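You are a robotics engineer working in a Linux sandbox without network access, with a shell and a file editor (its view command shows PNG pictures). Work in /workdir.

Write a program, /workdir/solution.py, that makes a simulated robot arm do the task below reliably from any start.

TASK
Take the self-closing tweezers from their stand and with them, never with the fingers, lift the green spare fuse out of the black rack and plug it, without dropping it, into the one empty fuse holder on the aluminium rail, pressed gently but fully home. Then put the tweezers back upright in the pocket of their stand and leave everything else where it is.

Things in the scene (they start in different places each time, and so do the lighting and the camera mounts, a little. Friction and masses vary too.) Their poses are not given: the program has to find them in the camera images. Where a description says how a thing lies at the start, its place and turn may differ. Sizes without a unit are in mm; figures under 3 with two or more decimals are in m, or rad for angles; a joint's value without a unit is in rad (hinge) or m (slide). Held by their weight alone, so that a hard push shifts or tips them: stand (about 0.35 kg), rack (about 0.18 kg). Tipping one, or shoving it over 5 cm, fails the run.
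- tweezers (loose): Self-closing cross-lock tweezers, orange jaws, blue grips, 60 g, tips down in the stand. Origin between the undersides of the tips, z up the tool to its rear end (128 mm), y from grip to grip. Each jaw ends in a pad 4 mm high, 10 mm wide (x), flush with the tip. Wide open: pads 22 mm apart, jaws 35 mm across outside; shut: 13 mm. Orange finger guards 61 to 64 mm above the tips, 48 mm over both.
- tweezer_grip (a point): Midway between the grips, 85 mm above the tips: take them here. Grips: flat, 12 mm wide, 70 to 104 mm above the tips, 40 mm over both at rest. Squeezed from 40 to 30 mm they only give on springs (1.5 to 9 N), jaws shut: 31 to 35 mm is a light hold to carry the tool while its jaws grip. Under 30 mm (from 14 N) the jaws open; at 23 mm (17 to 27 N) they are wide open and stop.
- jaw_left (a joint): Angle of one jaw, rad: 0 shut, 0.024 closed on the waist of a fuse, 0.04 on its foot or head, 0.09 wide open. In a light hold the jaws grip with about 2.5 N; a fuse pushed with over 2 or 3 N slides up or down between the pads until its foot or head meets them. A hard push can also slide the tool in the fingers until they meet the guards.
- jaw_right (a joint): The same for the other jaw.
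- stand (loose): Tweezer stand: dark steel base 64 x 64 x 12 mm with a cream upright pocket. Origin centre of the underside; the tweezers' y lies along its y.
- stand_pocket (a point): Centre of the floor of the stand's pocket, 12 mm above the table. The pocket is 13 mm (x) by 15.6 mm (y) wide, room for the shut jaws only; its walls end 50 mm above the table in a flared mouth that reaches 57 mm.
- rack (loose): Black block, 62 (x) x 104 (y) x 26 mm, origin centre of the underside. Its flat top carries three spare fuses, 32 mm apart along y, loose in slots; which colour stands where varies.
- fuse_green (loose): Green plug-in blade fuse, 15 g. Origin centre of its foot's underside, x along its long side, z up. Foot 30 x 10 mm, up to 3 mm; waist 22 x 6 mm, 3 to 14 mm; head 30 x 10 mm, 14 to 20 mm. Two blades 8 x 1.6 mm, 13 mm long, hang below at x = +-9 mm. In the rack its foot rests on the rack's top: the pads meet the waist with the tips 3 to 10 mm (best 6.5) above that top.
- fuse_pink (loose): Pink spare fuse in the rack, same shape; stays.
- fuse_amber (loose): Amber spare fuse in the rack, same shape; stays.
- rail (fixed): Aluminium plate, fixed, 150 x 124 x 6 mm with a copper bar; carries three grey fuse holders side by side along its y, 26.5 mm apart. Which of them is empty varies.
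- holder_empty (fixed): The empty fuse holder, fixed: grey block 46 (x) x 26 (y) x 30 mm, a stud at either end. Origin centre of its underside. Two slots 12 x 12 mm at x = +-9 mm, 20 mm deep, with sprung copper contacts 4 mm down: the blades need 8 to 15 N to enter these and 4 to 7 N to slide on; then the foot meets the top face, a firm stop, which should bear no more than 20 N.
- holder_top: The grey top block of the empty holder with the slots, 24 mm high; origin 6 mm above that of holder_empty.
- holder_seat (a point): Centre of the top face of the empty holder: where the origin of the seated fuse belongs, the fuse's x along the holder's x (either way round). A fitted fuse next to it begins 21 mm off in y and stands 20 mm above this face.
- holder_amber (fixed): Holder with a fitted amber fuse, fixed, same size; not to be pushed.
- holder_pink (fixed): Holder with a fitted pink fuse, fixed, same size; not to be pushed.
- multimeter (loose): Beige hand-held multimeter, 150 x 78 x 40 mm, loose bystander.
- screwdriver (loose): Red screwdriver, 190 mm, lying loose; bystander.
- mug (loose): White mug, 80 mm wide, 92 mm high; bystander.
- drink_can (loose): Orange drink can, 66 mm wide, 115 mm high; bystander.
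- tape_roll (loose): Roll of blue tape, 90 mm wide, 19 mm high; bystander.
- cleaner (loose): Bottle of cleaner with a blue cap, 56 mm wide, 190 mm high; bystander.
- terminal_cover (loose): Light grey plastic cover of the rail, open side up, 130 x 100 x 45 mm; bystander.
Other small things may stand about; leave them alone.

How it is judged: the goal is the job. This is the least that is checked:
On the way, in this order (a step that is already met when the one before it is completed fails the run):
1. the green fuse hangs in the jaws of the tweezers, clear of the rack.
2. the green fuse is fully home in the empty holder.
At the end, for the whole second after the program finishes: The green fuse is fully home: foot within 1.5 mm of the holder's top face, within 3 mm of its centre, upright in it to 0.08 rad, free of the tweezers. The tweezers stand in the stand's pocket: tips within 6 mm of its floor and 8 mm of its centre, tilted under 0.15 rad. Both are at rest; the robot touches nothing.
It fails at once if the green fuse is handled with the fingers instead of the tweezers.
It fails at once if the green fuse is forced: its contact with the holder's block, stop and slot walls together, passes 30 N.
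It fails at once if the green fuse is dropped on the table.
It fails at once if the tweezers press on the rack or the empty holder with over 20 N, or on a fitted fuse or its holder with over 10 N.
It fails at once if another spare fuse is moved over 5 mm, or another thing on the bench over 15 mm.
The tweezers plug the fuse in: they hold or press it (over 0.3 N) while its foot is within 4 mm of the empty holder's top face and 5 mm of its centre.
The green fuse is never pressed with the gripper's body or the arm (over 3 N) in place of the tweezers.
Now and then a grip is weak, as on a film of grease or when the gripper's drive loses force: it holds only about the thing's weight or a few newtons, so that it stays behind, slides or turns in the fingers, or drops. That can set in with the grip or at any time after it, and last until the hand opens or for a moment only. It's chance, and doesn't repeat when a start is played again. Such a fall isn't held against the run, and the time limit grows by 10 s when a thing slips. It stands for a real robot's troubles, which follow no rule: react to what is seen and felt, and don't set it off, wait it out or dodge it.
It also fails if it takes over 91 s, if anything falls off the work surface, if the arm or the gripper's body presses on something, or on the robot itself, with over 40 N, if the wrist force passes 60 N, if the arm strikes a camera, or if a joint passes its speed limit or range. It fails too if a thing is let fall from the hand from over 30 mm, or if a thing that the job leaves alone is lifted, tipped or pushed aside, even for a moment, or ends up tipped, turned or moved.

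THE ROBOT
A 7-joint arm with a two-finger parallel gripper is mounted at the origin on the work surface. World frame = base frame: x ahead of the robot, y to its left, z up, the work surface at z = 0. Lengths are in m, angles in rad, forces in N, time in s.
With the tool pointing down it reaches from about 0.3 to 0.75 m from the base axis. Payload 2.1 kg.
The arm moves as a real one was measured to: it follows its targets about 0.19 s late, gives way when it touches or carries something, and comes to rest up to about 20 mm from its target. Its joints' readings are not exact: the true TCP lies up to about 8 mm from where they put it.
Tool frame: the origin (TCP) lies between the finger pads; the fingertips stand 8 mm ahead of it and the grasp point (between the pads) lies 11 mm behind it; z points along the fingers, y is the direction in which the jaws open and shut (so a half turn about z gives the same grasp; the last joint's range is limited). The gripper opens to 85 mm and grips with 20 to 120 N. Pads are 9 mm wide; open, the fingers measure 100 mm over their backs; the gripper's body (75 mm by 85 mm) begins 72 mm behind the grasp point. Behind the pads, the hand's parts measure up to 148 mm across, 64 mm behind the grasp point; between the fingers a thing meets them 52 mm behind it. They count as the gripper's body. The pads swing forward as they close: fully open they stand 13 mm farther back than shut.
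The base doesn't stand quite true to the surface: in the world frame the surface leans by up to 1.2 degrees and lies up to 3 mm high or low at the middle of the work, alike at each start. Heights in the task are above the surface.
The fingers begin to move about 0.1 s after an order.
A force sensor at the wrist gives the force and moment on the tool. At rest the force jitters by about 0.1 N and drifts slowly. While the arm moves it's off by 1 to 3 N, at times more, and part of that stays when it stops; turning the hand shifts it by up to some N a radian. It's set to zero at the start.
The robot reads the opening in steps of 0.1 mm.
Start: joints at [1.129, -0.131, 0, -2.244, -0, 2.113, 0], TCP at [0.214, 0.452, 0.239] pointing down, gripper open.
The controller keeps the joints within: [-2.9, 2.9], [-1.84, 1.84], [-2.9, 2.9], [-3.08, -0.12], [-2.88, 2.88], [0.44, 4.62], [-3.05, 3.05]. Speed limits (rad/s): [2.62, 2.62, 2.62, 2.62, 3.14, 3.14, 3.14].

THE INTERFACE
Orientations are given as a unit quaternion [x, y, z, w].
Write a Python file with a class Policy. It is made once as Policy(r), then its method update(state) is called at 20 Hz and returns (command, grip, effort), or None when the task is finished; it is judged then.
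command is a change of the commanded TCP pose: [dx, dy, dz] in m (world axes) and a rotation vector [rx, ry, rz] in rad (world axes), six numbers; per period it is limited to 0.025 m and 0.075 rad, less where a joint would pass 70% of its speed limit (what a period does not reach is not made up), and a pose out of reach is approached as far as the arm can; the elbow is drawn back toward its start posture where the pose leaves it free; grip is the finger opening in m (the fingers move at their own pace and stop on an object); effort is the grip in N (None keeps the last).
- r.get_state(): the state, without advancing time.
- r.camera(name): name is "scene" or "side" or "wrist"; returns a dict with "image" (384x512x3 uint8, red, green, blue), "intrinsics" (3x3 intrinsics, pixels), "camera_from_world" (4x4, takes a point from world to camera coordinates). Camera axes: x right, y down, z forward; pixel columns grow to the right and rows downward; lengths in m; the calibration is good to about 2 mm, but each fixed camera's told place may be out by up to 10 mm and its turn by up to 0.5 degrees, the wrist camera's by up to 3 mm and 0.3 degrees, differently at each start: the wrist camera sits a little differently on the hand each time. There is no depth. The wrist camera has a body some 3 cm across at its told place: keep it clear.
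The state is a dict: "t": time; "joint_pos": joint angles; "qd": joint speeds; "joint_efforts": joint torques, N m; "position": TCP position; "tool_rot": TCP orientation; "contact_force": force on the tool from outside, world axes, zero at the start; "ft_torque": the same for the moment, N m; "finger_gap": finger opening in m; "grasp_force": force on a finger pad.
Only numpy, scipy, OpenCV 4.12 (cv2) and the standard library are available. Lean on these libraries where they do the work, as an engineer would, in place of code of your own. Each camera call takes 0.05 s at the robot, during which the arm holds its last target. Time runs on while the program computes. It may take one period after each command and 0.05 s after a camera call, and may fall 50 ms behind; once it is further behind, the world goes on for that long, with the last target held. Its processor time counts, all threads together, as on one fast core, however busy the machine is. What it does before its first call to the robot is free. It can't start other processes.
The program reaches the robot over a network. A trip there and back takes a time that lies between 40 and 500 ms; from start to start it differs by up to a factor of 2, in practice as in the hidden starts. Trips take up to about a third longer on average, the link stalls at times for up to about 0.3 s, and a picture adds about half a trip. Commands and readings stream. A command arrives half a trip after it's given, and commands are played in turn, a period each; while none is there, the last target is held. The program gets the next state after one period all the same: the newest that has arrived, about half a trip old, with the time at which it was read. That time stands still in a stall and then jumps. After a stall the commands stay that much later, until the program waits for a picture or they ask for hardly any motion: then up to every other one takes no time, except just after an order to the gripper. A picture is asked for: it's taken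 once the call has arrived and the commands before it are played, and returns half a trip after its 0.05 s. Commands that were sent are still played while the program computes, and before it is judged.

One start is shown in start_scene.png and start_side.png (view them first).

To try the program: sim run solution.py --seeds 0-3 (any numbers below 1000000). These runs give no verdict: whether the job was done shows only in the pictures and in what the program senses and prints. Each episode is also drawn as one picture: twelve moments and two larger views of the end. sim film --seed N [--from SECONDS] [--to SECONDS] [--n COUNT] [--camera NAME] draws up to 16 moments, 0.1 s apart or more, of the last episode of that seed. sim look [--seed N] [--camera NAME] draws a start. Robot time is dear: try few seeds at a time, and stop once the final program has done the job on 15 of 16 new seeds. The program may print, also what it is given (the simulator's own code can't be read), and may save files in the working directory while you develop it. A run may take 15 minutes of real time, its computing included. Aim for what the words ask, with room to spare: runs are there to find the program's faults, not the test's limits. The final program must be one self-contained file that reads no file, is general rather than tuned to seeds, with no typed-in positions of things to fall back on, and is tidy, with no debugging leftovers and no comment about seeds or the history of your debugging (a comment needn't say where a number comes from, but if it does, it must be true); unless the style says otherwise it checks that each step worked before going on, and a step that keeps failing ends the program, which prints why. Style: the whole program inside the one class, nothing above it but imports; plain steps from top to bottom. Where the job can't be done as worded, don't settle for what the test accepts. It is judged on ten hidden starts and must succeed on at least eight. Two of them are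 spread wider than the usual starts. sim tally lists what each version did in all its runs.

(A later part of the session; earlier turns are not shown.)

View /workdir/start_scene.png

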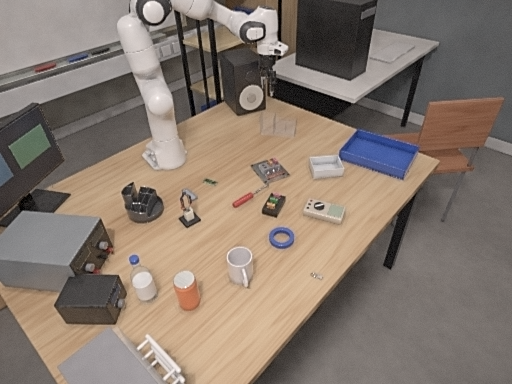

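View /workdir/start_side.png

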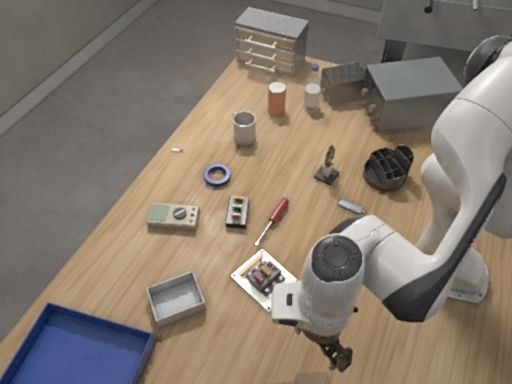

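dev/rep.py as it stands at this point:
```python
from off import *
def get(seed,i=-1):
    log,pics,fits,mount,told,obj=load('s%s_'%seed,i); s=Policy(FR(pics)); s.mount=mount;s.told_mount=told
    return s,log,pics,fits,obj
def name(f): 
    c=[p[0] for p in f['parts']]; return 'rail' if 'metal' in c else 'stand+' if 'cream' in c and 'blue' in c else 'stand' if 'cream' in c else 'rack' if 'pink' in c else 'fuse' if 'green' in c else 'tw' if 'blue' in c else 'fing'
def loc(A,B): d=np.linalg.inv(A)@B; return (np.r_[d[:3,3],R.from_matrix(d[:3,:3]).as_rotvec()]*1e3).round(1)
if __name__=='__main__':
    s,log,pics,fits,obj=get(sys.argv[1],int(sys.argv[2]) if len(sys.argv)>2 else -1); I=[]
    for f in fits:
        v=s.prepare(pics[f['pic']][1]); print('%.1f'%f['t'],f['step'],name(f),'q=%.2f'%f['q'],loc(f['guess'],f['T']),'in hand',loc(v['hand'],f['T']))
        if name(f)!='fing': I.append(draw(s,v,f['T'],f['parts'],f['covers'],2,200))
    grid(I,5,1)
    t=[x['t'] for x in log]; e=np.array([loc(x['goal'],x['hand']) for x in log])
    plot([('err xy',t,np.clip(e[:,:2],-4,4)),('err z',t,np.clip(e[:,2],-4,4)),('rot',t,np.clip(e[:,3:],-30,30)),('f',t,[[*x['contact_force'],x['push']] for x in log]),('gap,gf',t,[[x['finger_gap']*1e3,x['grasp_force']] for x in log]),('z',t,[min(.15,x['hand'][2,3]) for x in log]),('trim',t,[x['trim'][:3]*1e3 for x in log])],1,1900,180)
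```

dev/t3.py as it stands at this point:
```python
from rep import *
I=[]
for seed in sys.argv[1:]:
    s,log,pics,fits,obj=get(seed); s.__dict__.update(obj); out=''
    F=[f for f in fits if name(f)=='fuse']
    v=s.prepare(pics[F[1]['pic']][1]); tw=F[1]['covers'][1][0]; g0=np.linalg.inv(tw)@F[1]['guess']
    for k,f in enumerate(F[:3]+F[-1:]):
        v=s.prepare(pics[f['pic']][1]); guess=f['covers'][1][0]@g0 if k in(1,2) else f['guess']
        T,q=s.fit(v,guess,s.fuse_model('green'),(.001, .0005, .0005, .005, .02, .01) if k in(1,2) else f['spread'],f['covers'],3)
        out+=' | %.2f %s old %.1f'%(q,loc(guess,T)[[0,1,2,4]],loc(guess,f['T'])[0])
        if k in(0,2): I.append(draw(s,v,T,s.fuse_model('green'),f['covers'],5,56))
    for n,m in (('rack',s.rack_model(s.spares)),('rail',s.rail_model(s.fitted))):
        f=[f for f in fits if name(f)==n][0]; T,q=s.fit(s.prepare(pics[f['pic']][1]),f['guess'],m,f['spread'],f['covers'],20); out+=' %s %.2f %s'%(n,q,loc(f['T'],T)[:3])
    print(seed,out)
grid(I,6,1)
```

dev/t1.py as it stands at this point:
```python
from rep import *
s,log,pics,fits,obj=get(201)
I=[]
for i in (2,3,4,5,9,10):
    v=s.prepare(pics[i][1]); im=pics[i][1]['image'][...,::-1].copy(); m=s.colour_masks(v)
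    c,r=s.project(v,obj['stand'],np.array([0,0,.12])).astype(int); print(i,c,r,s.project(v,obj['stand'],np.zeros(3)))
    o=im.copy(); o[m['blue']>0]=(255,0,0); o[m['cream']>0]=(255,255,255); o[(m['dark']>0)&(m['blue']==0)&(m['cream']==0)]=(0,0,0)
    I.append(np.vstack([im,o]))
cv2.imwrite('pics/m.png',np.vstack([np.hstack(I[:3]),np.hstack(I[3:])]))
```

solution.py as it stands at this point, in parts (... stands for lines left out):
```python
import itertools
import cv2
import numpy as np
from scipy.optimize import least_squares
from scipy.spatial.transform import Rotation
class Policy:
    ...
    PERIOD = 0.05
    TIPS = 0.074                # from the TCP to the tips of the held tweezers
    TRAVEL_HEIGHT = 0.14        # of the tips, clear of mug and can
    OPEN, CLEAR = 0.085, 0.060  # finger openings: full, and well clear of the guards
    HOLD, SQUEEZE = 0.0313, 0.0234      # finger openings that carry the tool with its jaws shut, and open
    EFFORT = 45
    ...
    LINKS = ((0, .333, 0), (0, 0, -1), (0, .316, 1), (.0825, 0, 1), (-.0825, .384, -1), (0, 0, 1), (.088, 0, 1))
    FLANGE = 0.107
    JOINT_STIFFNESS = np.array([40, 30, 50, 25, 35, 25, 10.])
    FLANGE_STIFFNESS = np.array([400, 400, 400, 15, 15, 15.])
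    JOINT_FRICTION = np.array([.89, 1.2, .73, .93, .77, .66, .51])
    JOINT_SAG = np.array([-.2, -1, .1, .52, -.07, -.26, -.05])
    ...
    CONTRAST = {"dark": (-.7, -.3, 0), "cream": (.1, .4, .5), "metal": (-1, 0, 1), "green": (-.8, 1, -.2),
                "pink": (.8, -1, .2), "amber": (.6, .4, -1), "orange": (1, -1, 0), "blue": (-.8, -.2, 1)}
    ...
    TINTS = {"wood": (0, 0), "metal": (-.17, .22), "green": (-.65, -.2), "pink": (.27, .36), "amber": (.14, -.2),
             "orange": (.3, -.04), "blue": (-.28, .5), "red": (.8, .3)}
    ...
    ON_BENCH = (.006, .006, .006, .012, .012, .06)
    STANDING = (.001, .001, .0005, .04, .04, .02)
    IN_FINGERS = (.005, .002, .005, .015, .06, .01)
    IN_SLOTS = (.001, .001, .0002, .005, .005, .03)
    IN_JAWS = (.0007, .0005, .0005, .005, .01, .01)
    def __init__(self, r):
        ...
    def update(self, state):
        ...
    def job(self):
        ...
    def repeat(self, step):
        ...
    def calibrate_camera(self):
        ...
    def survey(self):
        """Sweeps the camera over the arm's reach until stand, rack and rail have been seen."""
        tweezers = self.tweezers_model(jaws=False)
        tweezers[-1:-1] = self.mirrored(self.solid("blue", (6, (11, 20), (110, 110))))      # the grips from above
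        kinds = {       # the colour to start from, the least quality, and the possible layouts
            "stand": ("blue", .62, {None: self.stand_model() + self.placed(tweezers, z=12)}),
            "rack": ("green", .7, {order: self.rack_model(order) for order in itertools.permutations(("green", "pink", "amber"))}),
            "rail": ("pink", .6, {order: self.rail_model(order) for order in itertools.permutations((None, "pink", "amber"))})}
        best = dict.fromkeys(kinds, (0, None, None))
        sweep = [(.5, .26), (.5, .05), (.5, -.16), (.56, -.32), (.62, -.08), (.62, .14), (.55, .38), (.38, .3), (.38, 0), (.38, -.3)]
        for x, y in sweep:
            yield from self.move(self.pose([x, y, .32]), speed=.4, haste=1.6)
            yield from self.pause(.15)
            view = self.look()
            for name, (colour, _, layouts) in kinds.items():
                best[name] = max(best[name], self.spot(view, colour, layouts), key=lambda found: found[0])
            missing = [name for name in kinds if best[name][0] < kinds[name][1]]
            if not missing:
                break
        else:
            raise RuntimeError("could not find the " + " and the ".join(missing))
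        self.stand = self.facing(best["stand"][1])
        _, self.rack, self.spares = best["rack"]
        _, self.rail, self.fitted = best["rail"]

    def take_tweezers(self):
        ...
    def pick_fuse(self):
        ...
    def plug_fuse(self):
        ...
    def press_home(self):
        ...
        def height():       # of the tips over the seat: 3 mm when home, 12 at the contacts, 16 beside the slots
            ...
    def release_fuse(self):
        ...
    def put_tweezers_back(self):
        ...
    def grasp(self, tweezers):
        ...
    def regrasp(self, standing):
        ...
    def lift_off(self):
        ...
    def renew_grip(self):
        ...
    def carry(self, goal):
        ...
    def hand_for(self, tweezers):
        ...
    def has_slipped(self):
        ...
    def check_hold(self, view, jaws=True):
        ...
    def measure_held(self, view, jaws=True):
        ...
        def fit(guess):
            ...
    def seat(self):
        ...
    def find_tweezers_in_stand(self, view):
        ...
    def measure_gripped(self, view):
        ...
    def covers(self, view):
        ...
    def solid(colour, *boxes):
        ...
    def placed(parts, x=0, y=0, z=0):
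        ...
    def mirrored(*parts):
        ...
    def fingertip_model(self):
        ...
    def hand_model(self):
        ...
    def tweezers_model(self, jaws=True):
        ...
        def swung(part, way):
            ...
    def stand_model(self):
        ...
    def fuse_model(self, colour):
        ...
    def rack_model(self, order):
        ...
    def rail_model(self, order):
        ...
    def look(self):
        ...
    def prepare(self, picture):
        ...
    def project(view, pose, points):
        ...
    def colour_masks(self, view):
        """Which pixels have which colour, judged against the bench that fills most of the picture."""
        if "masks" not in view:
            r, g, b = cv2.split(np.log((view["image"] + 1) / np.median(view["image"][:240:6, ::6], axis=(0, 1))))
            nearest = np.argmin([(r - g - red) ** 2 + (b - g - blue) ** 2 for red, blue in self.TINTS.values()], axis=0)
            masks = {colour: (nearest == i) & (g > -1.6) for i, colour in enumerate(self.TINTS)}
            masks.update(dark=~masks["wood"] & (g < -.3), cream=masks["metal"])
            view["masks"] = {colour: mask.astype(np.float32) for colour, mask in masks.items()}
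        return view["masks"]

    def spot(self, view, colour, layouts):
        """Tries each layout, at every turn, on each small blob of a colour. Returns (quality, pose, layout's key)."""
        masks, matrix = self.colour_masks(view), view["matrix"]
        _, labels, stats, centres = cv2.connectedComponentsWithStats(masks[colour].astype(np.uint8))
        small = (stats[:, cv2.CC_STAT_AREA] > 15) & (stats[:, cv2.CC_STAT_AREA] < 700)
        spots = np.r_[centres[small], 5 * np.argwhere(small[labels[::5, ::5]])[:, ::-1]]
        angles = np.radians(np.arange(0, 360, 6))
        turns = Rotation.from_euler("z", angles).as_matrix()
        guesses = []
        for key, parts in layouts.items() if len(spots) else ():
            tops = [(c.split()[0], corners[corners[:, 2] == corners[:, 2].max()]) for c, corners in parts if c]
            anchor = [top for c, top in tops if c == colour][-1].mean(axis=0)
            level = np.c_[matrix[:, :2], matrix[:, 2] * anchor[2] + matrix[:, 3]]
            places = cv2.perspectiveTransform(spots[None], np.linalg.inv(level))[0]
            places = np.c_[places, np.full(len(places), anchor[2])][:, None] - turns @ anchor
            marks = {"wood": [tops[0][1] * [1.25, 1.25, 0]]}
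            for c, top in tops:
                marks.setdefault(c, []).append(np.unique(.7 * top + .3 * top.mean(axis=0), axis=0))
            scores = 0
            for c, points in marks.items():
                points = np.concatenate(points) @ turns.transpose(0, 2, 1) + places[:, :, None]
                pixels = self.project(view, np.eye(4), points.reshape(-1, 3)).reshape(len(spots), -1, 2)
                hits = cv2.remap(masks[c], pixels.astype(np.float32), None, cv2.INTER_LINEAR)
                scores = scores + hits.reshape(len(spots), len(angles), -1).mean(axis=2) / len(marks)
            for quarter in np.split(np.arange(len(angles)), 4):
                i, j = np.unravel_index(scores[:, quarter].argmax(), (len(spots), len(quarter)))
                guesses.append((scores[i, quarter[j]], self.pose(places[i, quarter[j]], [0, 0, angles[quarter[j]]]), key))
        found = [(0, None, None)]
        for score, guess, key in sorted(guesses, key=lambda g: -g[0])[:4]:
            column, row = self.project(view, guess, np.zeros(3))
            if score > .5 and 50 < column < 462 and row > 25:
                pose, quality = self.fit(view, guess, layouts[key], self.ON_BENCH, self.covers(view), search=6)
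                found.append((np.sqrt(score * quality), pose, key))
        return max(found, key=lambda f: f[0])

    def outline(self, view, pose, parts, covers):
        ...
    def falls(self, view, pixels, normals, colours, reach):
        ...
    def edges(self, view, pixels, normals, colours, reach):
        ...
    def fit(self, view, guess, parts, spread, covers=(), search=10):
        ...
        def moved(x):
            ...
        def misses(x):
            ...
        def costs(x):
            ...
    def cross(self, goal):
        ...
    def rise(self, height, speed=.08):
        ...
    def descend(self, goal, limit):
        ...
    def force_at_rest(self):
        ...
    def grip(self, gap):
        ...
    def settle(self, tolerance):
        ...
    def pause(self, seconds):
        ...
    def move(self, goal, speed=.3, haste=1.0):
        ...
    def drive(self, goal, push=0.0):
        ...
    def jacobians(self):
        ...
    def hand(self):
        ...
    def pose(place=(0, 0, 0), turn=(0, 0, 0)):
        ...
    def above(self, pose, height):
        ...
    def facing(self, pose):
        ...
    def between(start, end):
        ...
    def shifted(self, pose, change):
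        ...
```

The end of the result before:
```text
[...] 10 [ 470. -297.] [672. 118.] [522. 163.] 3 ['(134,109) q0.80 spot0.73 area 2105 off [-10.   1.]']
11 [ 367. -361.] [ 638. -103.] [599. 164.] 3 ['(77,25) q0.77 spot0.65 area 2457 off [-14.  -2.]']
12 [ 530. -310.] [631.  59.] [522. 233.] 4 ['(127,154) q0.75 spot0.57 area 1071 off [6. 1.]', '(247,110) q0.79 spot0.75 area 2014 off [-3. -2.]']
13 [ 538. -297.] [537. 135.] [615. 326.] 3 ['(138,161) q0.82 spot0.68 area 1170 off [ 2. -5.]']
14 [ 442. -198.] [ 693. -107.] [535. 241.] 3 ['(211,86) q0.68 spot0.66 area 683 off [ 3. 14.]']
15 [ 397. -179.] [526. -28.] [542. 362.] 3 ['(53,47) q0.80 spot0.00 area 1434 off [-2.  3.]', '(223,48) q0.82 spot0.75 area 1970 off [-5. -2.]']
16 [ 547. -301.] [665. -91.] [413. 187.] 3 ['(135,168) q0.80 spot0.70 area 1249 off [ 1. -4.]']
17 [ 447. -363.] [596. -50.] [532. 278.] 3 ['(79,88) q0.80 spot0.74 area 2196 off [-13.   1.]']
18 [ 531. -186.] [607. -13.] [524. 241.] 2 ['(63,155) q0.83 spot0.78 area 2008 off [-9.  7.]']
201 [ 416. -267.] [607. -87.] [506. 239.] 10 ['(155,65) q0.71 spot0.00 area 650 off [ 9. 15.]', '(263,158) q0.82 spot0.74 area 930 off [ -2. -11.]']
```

```bash
cd /workdir && cp solution.py dev/v_before.py && python3 - <<'E'
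s=open('solution.py').read()
s=s.replace('''            masks.update(dark=~masks["wood"] & (g < -.3), cream=masks["metal"])''','''            masks.update(dark=~masks["wood"] & (g < -.1), cream=masks["metal"])''')
s=s.replace('''        small = (stats[:, cv2.CC_STAT_AREA] > 15) & (stats[:, cv2.CC_STAT_AREA] < 700)''','''        least, most = (500, 4000) if colour == "dark" else (15, 700)
        small = (stats[:, cv2.CC_STAT_AREA] > least) & (stats[:, cv2.CC_STAT_AREA] < most)''')
open('dev/v_try.py','w').write(s)
E
cat > dev/t3.py <<'E'
from rep import *
import importlib,v_try,v_before
tot=0
for seed in list(range(2,19))+[201]:
    s,log,pics,fits,obj=get(seed)
    tw=s.tweezers_model(jaws=False); tw[-1:-1]=s.mirrored(s.solid("blue",(6,(11,20),(110,110)))); M=s.stand_model()+s.placed(tw,z=12)
    out=[]
    for p in pics[1:]:
        if p[3]!='start': break
        c,r=s.project(s.prepare(p[1]),obj['stand'],np.zeros(3)); o='IN ' if 50<c<462 and 25<r<260 else ''
        for P,col in((v_before.Policy,'blue'),(v_try.Policy,'dark')):
            a=P(FR(pics)); a.mount=s.mount;a.told_mount=s.told_mount; v=a.prepare(p[1]); t=time.process_time()
            q,T,_=a.spot(v,col,{None:M}); tot=max(tot,time.process_time()-t)
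            o+=' %.2f'%q
            if T is not None:
                e=loc(obj['stand'],T); o+='X' if np.hypot(*e[:2])>20 else '(%d)'%(abs((np.degrees(e[5]/1e3)+90)%180-90))
        out.append(o)
    print(seed,' | '.join(out))
print(tot)
E
python3 dev/t3.py
```

```text
2  0.00 0.42X | IN  0.75(0) 0.46(12)
3  0.00 0.50X | IN  0.72(0) 0.48X
4  0.00 0.33X | IN  0.39(14) 0.49X | IN  0.72(0) 0.70(0)
5  0.00 0.00 |  0.00 0.44X | IN  0.74(0) 0.28X
6  0.00 0.26X |  0.00 0.49X | IN  0.70(0) 0.67(0)
7  0.00 0.39X |  0.00 0.56X | IN  0.77(0) 0.75(0)
8  0.00 0.35X |  0.00 0.43X | IN  0.76(0) 0.72(0)
9  0.00 0.00 |  0.00 0.36X | IN  0.41(81) 0.73(0) | IN  0.74(0) 0.73(0)
10  0.00 0.00 |  0.00 0.37X | IN  0.73(0) 0.73(0)
11  0.00 0.42X |  0.00 0.44X | IN  0.65(2) 0.44X
12  0.48X 0.34X |  0.00 0.46X | IN  0.57(4) 0.38X | IN  0.75(0) 0.52(10)
13  0.00 0.40X |  0.00 0.46X | IN  0.68(0) 0.43X
14  0.00 0.35X |  0.36X 0.48(89) | IN  0.66(0) 0.65(0)
15  0.00 0.43X | IN  0.00 0.36X | IN  0.75(0) 0.73(0)
16  0.00 0.31X |  0.00 0.38X | IN  0.70(0) 0.68(0)
17  0.00 0.00 |  0.00 0.00 | IN  0.74(0) 0.45(13)
18  0.00 0.00 | IN  0.78(0) 0.77(0)
201  0.42X 0.39X |  0.00 0.33X | IN  0.00 0.42X |  0.34X 0.49X |  0.00 0.35X |  0.00 0.00 |  0.00 0.00 |  0.00 0.00 |  0.40X 0.42X | IN  0.74(0) 0.68(0)
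0.6346783250000003
```

```bash
cd /workdir && python3 - <<'E'
s=open('solution.py').read()
s=s.replace('''cv2.CC_STAT_AREA] > 15)''','''cv2.CC_STAT_AREA] > 4)''')
open('dev/v_try.py','w').write(s)
t=open('dev/t3.py').read().replace("(v_try.Policy,'dark'))","(v_try.Policy,'blue'),(v_try.Policy,'orange'))")
open('dev/t3.py','w').write(t)
E
python3 dev/t3.py; cat > dev/t4.py <<'E'
from rep import *
I=[]
for seed,i in ((4,2),(9,3),(12,3),(15,2),(201,3),(14,3),(11,3)):
    s,log,pics,fits,obj=get(seed); v=s.prepare(pics[i][1]); m=s.colour_masks(v); im=pics[i][1]['image'][...,::-1].copy()
    c,r=np.clip(s.project(v,obj['stand'],np.array([0,0,.05])).astype(int),50,400)
    o=im.copy(); o[m['wood']>0]=(100,150,200);o[m['cream']>0]=(255,255,255); o[m['dark']>0]//=2; o[m['blue']>0]=(255,0,0); o[m['orange']>0]=(0,0,255)
    I.append(np.vstack([cv2.resize(a[r-50:r+50,c-50:c+50],None,fx=2.8,fy=2.8,interpolation=cv2.INTER_NEAREST) for a in (im,o)]))
cv2.imwrite('pics/m.png',np.hstack(I))
E
python3 dev/t4.py
```

View /workdir/pics/m.png

```text
2  0.00 0.00 0.43X | IN  0.75(0) 0.75(0) 0.76(0)
3  0.00 0.00 0.44X | IN  0.72(0) 0.72(0) 0.71(0)
4  0.00 0.00 0.41X | IN  0.39(14) 0.39(14) 0.73(0) | IN  0.72(0) 0.72(0) 0.68(0)
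5  0.00 0.00 0.47X |  0.00 0.00 0.49X | IN  0.74(0) 0.74(0) 0.75(0)
6  0.00 0.00 0.00 |  0.00 0.00 0.41X | IN  0.70(0) 0.70(0) 0.71(0)
7  0.00 0.00 0.38X |  0.00 0.00 0.00 | IN  0.77(0) 0.77(0) 0.73(0)
8  0.00 0.00 0.40X |  0.00 0.00 0.38X | IN  0.76(0) 0.76(0) 0.72(0)
9  0.00 0.00 0.41X |  0.00 0.00 0.00 | IN  0.41(81) 0.70(0) 0.72(0) | IN  0.74(0) 0.74(0) 0.71(0)
10  0.00 0.00 0.51X |  0.00 0.00 0.44X | IN  0.73(0) 0.73(0) 0.72(0)
11  0.00 0.00 0.00 |  0.00 0.00 0.42X | IN  0.65(2) 0.65(2) 0.68(0)
12  0.48X 0.48X 0.46X |  0.00 0.00 0.49X | IN  0.57(4) 0.57(4) 0.56(4) | IN  0.75(0) 0.75(0) 0.00
13  0.00 0.00 0.45X |  0.00 0.00 0.38X | IN  0.68(0) 0.68(0) 0.71(0)
14  0.00 0.00 0.44X |  0.36X 0.36X 0.00 | IN  0.66(0) 0.66(0) 0.60(0)
15  0.00 0.00 0.37X | IN  0.00 0.00 0.68(0) | IN  0.75(0) 0.75(0) 0.64(0)
16  0.00 0.00 0.36X |  0.00 0.00 0.47X | IN  0.70(0) 0.70(0) 0.71(0)
17  0.00 0.00 0.43X |  0.00 0.00 0.43X | IN  0.74(0) 0.74(0) 0.75(0)
18  0.00 0.00 0.45X | IN  0.78(0) 0.78(0) 0.78(0)
201  0.42X 0.42X 0.00 |  0.00 0.00 0.46X | IN  0.00 0.00 0.00 |  0.34X 0.34X 0.00 |  0.00 0.00 0.34X |  0.00 0.00 0.46X |  0.00 0.00 0.00 |  0.00 0.00 0.00 |  0.40X 0.40X 0.43X | IN  0.74(0) 0.74(0) 0.74(0)
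0.08718355599999938
```

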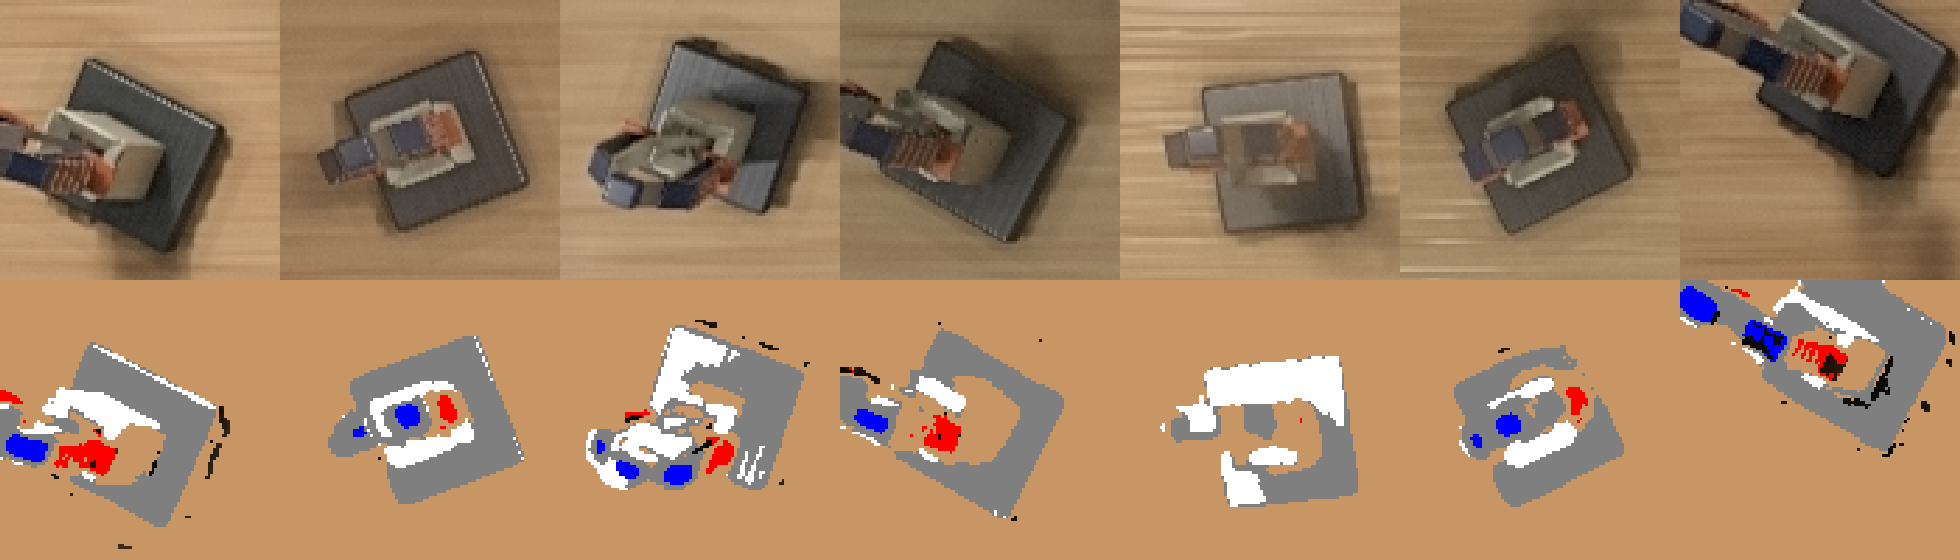

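```bash
cd /workdir && python3 - <<'E'
s=open('solution.py').read()
def rep(a,b):
    global s
    assert s.count(a)==1,a
    s=s.replace(a,b)
rep('cv2.CC_STAT_AREA] > 15)','cv2.CC_STAT_AREA] > 4)')
rep('# the colour to start from,','# the colours to start from,')
rep('"stand": ("blue", .62,','"stand": (["blue", "orange"], .62,')
rep('"rack": ("green", .7,','"rack": (["green"], .7,')
rep('"rail": ("pink", .6,','"rail": (["pink"], .6,')
rep('''        sweep = [(.5, .26), (.5, .05), (.5, -.16), (.56, -.32), (.62, -.08), (.62, .14), (.55, .38), (.38, .3), (.38, 0), (.38, -.3)]
''','''        sweep = [(.5, .26), (.5, .05), (.49, -.16), (.42, -.31), (.57, -.31), (.62, -.08),
                 (.62, .14), (.55, .38), (.38, .3), (.38, .05), (.36, -.18)]
''')
rep('''            for name, (colour, _, layouts) in kinds.items():
                best[name] = max(best[name], self.spot(view, colour, layouts), key=lambda found: found[0])
''','''            for name, (colours, _, layouts) in kinds.items():
                best[name] = max(best[name], *(self.spot(view, colour, layouts) for colour in colours), key=lambda found: found[0])
''')
open('solution.py','w').write(s)
E
cat > dev/t5.py <<'E'
from rep import *
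import itertools
for seed in list(range(2,19))+[201]:
    s,log,pics,fits,obj=get(seed); out=[]
    for nm,col,L,key in (('rack','green',{o:s.rack_model(o) for o in itertools.permutations(("green","pink","amber"))},'spares'),('rail','pink',{o:s.rail_model(o) for o in itertools.permutations((None,"pink","amber"))},'fitted')):
        o=nm
        for p in pics[1:]:
            if p[3]!='start': break
            v=s.prepare(p[1]); t=time.process_time(); q,T,k=s.spot(v,col,L); t=time.process_time()-t
            o+=' %.2f'%q+('!slow%.2f'%t if t>.2 else '')
            if T is not None:
                e=loc(obj[nm],T); flip=(np.linalg.inv(obj[nm])@T)[0,0]<0
                o+='X' if np.hypot(*e[:2])>20 else '' if (k[::-1] if flip else k)==obj[key] else 'K'
        out.append(o)
    print(seed,' | '.join(out))
E
python3 dev/t5.py
```

```text
2 rack 0.92 0.94 | rail 0.77!slow0.22 0.68
3 rack 0.85 0.91 | rail 0.71!slow0.27 0.67!slow0.23
4 rack 0.00 0.83 0.91 | rail 0.72 0.70!slow0.43 0.00
5 rack 0.00 0.89 0.89 | rail 0.74!slow0.23 0.72!slow0.26 0.00
6 rack 0.45X 0.91 0.87 | rail 0.75 0.73!slow0.40 0.00
7 rack 0.00 0.75 0.83 | rail 0.70 0.65 0.00
8 rack 0.00 0.91 0.91 | rail 0.75 0.74!slow0.27 0.00
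9 rack 0.00 0.90 0.88 0.62X | rail 0.73!slow0.21 0.73 0.00 0.00
10 rack 0.82 0.83 0.91 | rail 0.75!slow0.24 0.73!slow0.27 0.00
11 rack 0.00 0.85!slow0.20 0.88 | rail 0.75!slow0.22 0.74!slow0.26 0.00
12 rack 0.92 0.91 0.87 0.00 | rail 0.76!slow0.38 0.74!slow0.28 0.00 0.00
13 rack 0.89 0.84 0.57X | rail 0.70!slow0.24 0.63 0.00
14 rack 0.00 0.00 0.87 | rail 0.70 0.71 0.00
15 rack 0.00 0.86 0.84 | rail 0.74!slow0.41 0.00 0.00
16 rack 0.00 0.85 0.86 | rail 0.67 0.68!slow0.25 0.00
17 rack 0.42X 0.89 0.91 | rail 0.76 0.76!slow0.24 0.00
18 rack 0.00 0.89 | rail 0.77!slow0.52 0.76!slow0.45
201 rack 0.00 0.88 0.91 0.94 0.89 0.78 0.00 0.00 0.89 0.38K | rail 0.78 0.73!slow0.24 0.00 0.00 0.00 0.64 0.00 0.74 0.73!slow0.24 0.00
```

```bash
cd /workdir && md5sum solution.py | tee -a data/final.txt && sim run solution.py --seeds 204-211 | tee -a data/final.txt | grep -v printed:
```

```text
e8da467b7194c70166956252d67708b1  solution.py
seed 204: ran (52.78 s, 0.45 s of it while the program computed)
  peaks (forces smoothed over 0.04 s; joint_speed as a share of its limit): {'wrist_N': 12.52, 'joint_speed': 0.24}
    Done at 51.1 s.
seed 205: ran (53.12 s, 0.43 s of it while the program computed)
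  peaks (forces smoothed over 0.04 s; joint_speed as a share of its limit): {'wrist_N': 12.26, 'joint_speed': 0.27}
    Done at 51.3 s.
seed 206: ran (51.49 s, 0.58 s of it while the program computed)
  peaks (forces smoothed over 0.04 s; joint_speed as a share of its limit): {'wrist_N': 12.38, 'joint_speed': 0.25}
    Done at 49.9 s.
seed 207: ran (55.84 s, 0.93 s of it while the program computed)
  peaks (forces smoothed over 0.04 s; joint_speed as a share of its limit): {'wrist_N': 12.9, 'joint_speed': 0.25}
    Done at 54.2 s.
seed 208: ran (53.58 s, 0.61 s of it while the program computed)
  peaks (forces smoothed over 0.04 s; joint_speed as a share of its limit): {'wrist_N': 12.71, 'joint_speed': 0.24}
    Done at 52.0 s.
seed 209: ran (54.09 s, 0.5 s of it while the program computed)
  peaks (forces smoothed over 0.04 s; joint_speed as a share of its limit): {'wrist_N': 12.48, 'joint_speed': 0.24}
    Done at 52.6 s.
seed 210: ran (52.31 s, 0.72 s of it while the program computed)
  peaks (forces smoothed over 0.04 s; joint_speed as a share of its limit): {'wrist_N': 12.24, 'joint_speed': 0.24}
    Done at 50.7 s.
seed 211: ran (54.45 s, 0.7 s of it while the program computed)
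  peaks (forces smoothed over 0.04 s; joint_speed as a share of its limit): {'wrist_N': 12.53, 'joint_speed': 0.26}
    Done at 52.9 s.
seed 204 drawn, picture: /workdir/pics/film_46_204.png
seed 205 drawn, picture: /workdir/pics/film_46_205.png
seed 206 drawn, picture: /workdir/pics/film_46_206.png
seed 207 drawn, picture: /workdir/pics/film_46_207.png
seed 208 drawn, picture: /workdir/pics/film_46_208.png
seed 209 drawn, picture: /workdir/pics/film_46_209.png
seed 210 drawn, picture: /workdir/pics/film_46_210.png
seed 211 drawn, picture: /workdir/pics/film_46_211.png
8 run
```

```bash
cd /workdir && sim run solution.py --seeds 212-219 | tee -a data/final.txt | grep -v printed:
```

```text
seed 212: ran (51.97 s, 0.56 s of it while the program computed)
  peaks (forces smoothed over 0.04 s; joint_speed as a share of its limit): {'wrist_N': 12.07, 'joint_speed': 0.28}
    Done at 50.3 s.
seed 213: ran (53.2 s, 1.12 s of it while the program computed)
  peaks (forces smoothed over 0.04 s; joint_speed as a share of its limit): {'wrist_N': 12.61, 'joint_speed': 0.24}
    Done at 51.6 s.
seed 214: ran (55.83 s, 0.84 s of it while the program computed)
  peaks (forces smoothed over 0.04 s; joint_speed as a share of its limit): {'wrist_N': 12.8, 'joint_speed': 0.32}
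    Done at 54.2 s.
seed 215: ran (55.95 s, 0.83 s of it while the program computed)
  peaks (forces smoothed over 0.04 s; joint_speed as a share of its limit): {'wrist_N': 13.08, 'joint_speed': 0.28}
    Done at 54.3 s.
seed 216: ran (50.41 s, 0.47 s of it while the program computed)
  peaks (forces smoothed over 0.04 s; joint_speed as a share of its limit): {'wrist_N': 12.54, 'joint_speed': 0.25}
    Done at 48.7 s.
seed 217: ran (55.07 s, 0.68 s of it while the program computed)
  peaks (forces smoothed over 0.04 s; joint_speed as a share of its limit): {'wrist_N': 12.46, 'joint_speed': 0.27}
    Done at 53.2 s.
seed 218: ran (53.05 s, 0.52 s of it while the program computed)
  peaks (forces smoothed over 0.04 s; joint_speed as a share of its limit): {'wrist_N': 12.83, 'joint_speed': 0.29}
    Done at 51.4 s.
seed 219: ran (61.16 s, 1.12 s of it while the program computed)
  peaks (forces smoothed over 0.04 s; joint_speed as a share of its limit): {'wrist_N': 12.88, 'joint_speed': 0.35}
    Done at 59.3 s.
seed 212 drawn, picture: /workdir/pics/film_54_212.png
seed 213 drawn, picture: /workdir/pics/film_54_213.png
seed 214 drawn, picture: /workdir/pics/film_54_214.png
seed 215 drawn, picture: /workdir/pics/film_54_215.png
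seed 216 drawn, picture: /workdir/pics/film_54_216.png
seed 217 drawn, picture: /workdir/pics/film_54_217.png
seed 218 drawn, picture: /workdir/pics/film_54_218.png
seed 219 drawn, picture: /workdir/pics/film_54_219.png
8 run
```

```bash
cd /workdir && sim tally | tail -5; python3 -c "
import cv2,numpy as np,glob
I=[]
for s in range(204,220):
    im=cv2.imread(sorted(glob.glob(f'pics/film_*_{s}.png'))[-1])[675:]
    side=cv2.resize(im[130:420,760:1060],(420,406),interpolation=cv2.INTER_CUBIC); side[-110:,-100:]=im[130:310,200:360][::1][:, :][cv2.resize(np.arange(180.)[:,None],(1,110))[:,0].astype(int)][:,np.linspace(0,159,100).astype(int)]
    cv2.putText(side,str(s),(4,20),0,.7,(0,255,255),2); I.append(side)
cv2.imwrite('pics/m.png',np.vstack([np.hstack(I[k:k+4]) for k in (0,4,8,12)]))"
```

View /workdir/pics/m.png

View /workdir/pics/film_54_219.png

```text
version 14, dev/logged.py: 1 runs, on seeds 17; peak wrist force 12 N, highest fall 0 mm, largest shift of a thing to be left alone 0 mm
version 15, dev/logged.py: 1 runs, on seeds 18; peak wrist force 12 N, highest fall 1 mm, largest shift of a thing to be left alone 0 mm
version 16, solution.py: 4 runs, on seeds 200-203; peak wrist force 13 N, highest fall 1 mm, largest shift of a thing to be left alone 0 mm
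version 17, dev/logged.py: 1 runs, on seeds 201; peak wrist force 2 N, highest fall 0 mm, largest shift of a thing to be left alone 0 mm
version 18, solution.py as it stands: 16 runs, on seeds 204-219; peak wrist force 13 N, highest fall 1 mm, largest shift of a thing to be left alone 0 mm
```

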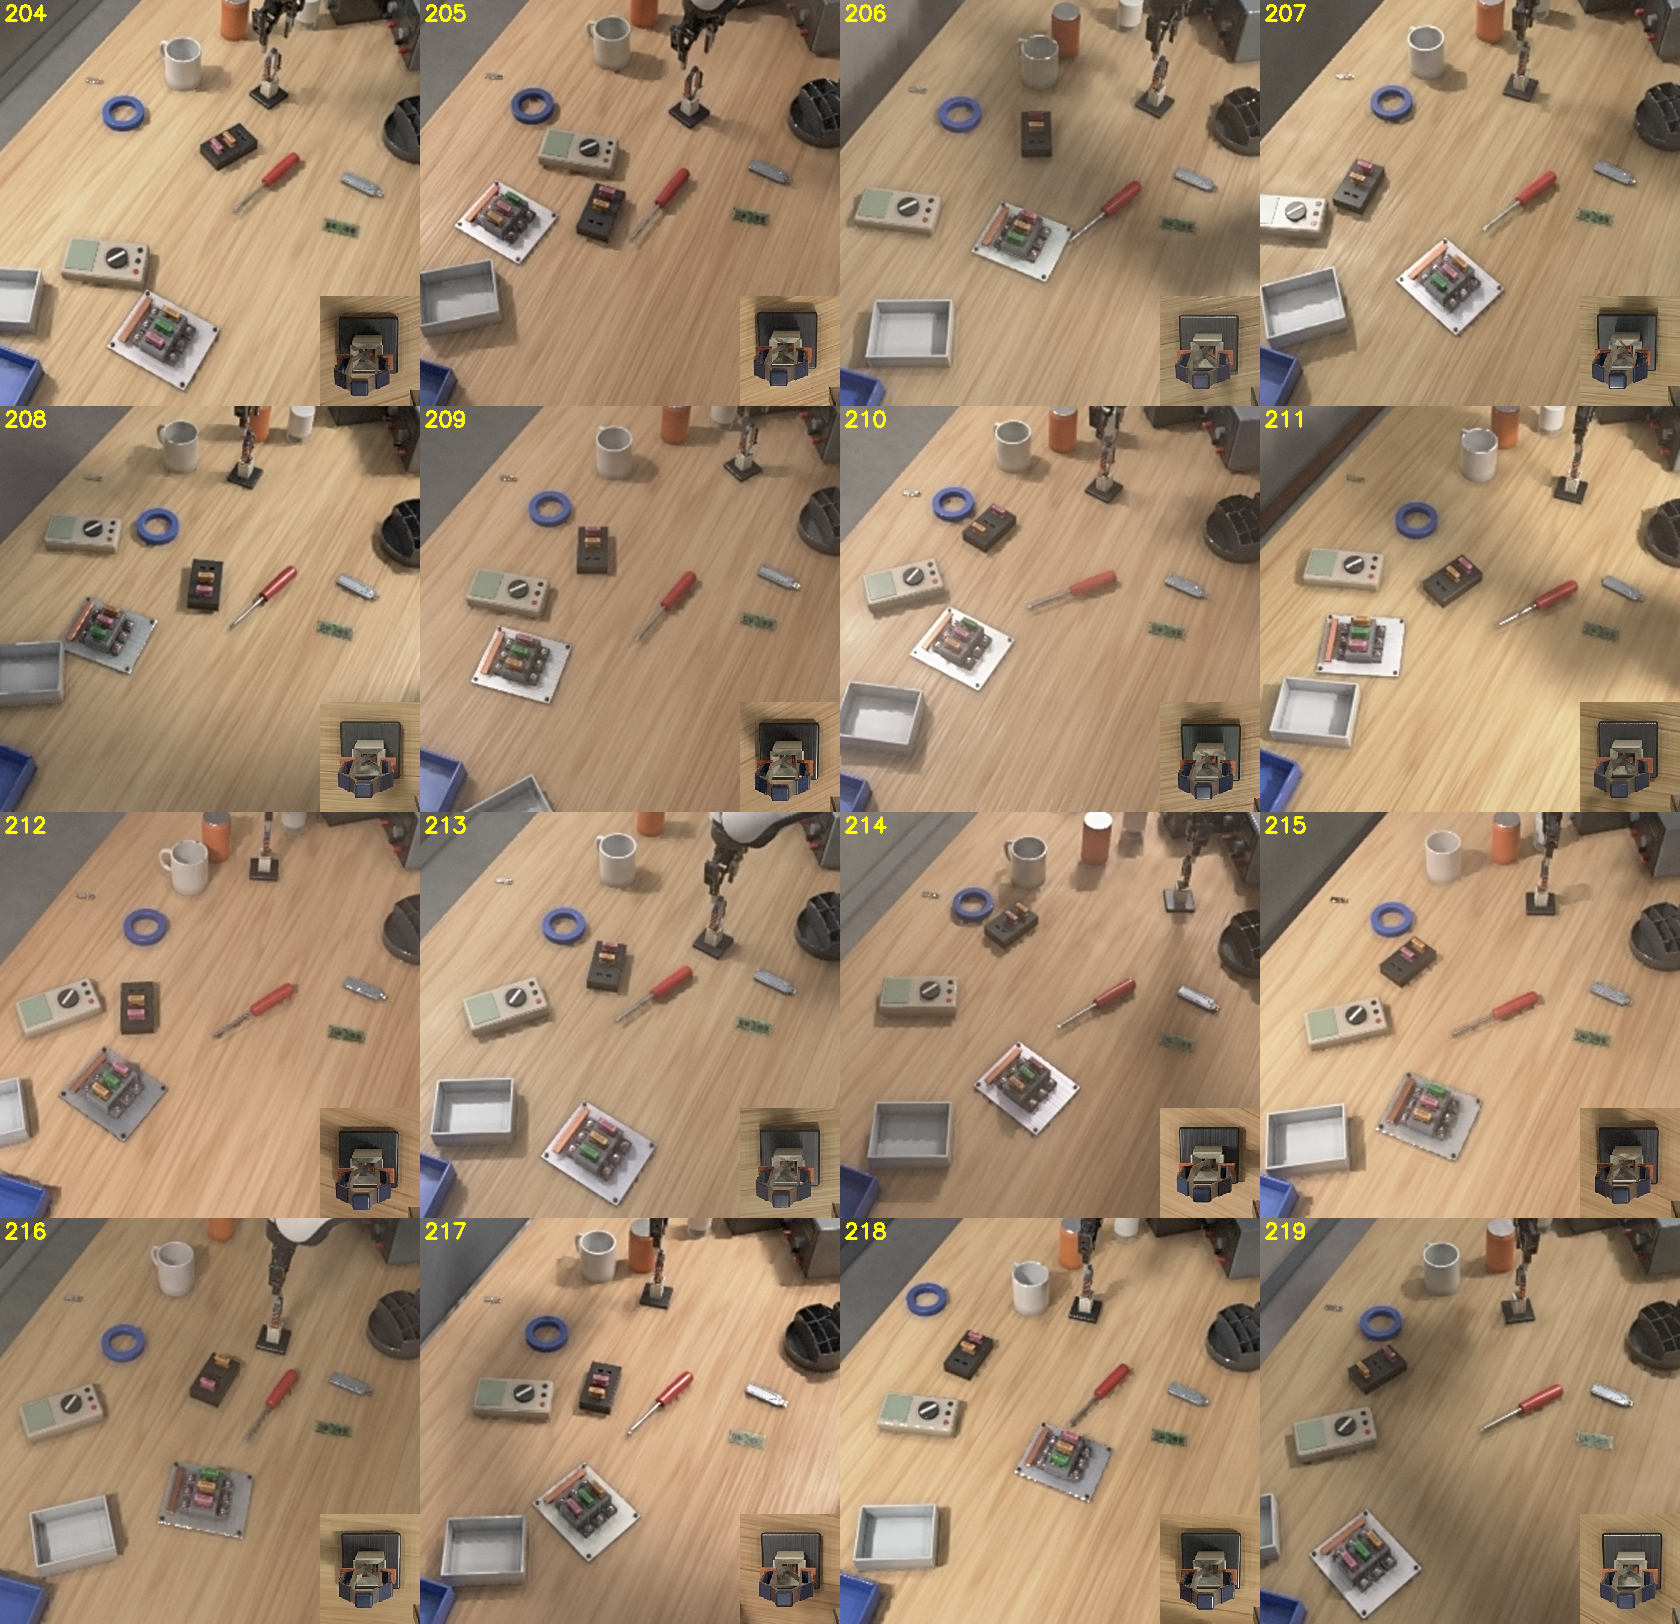

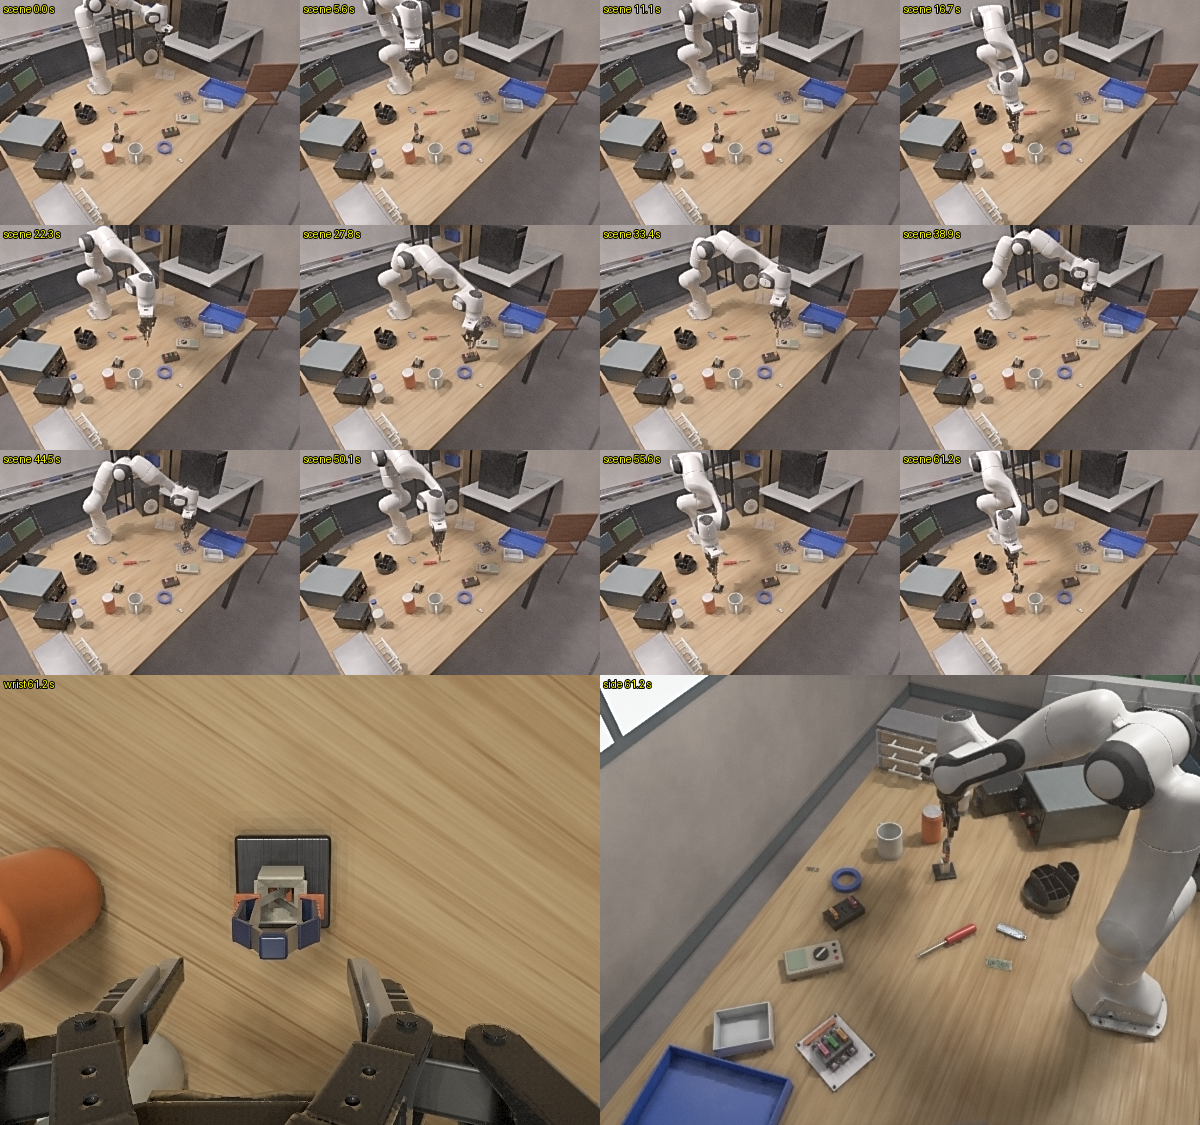

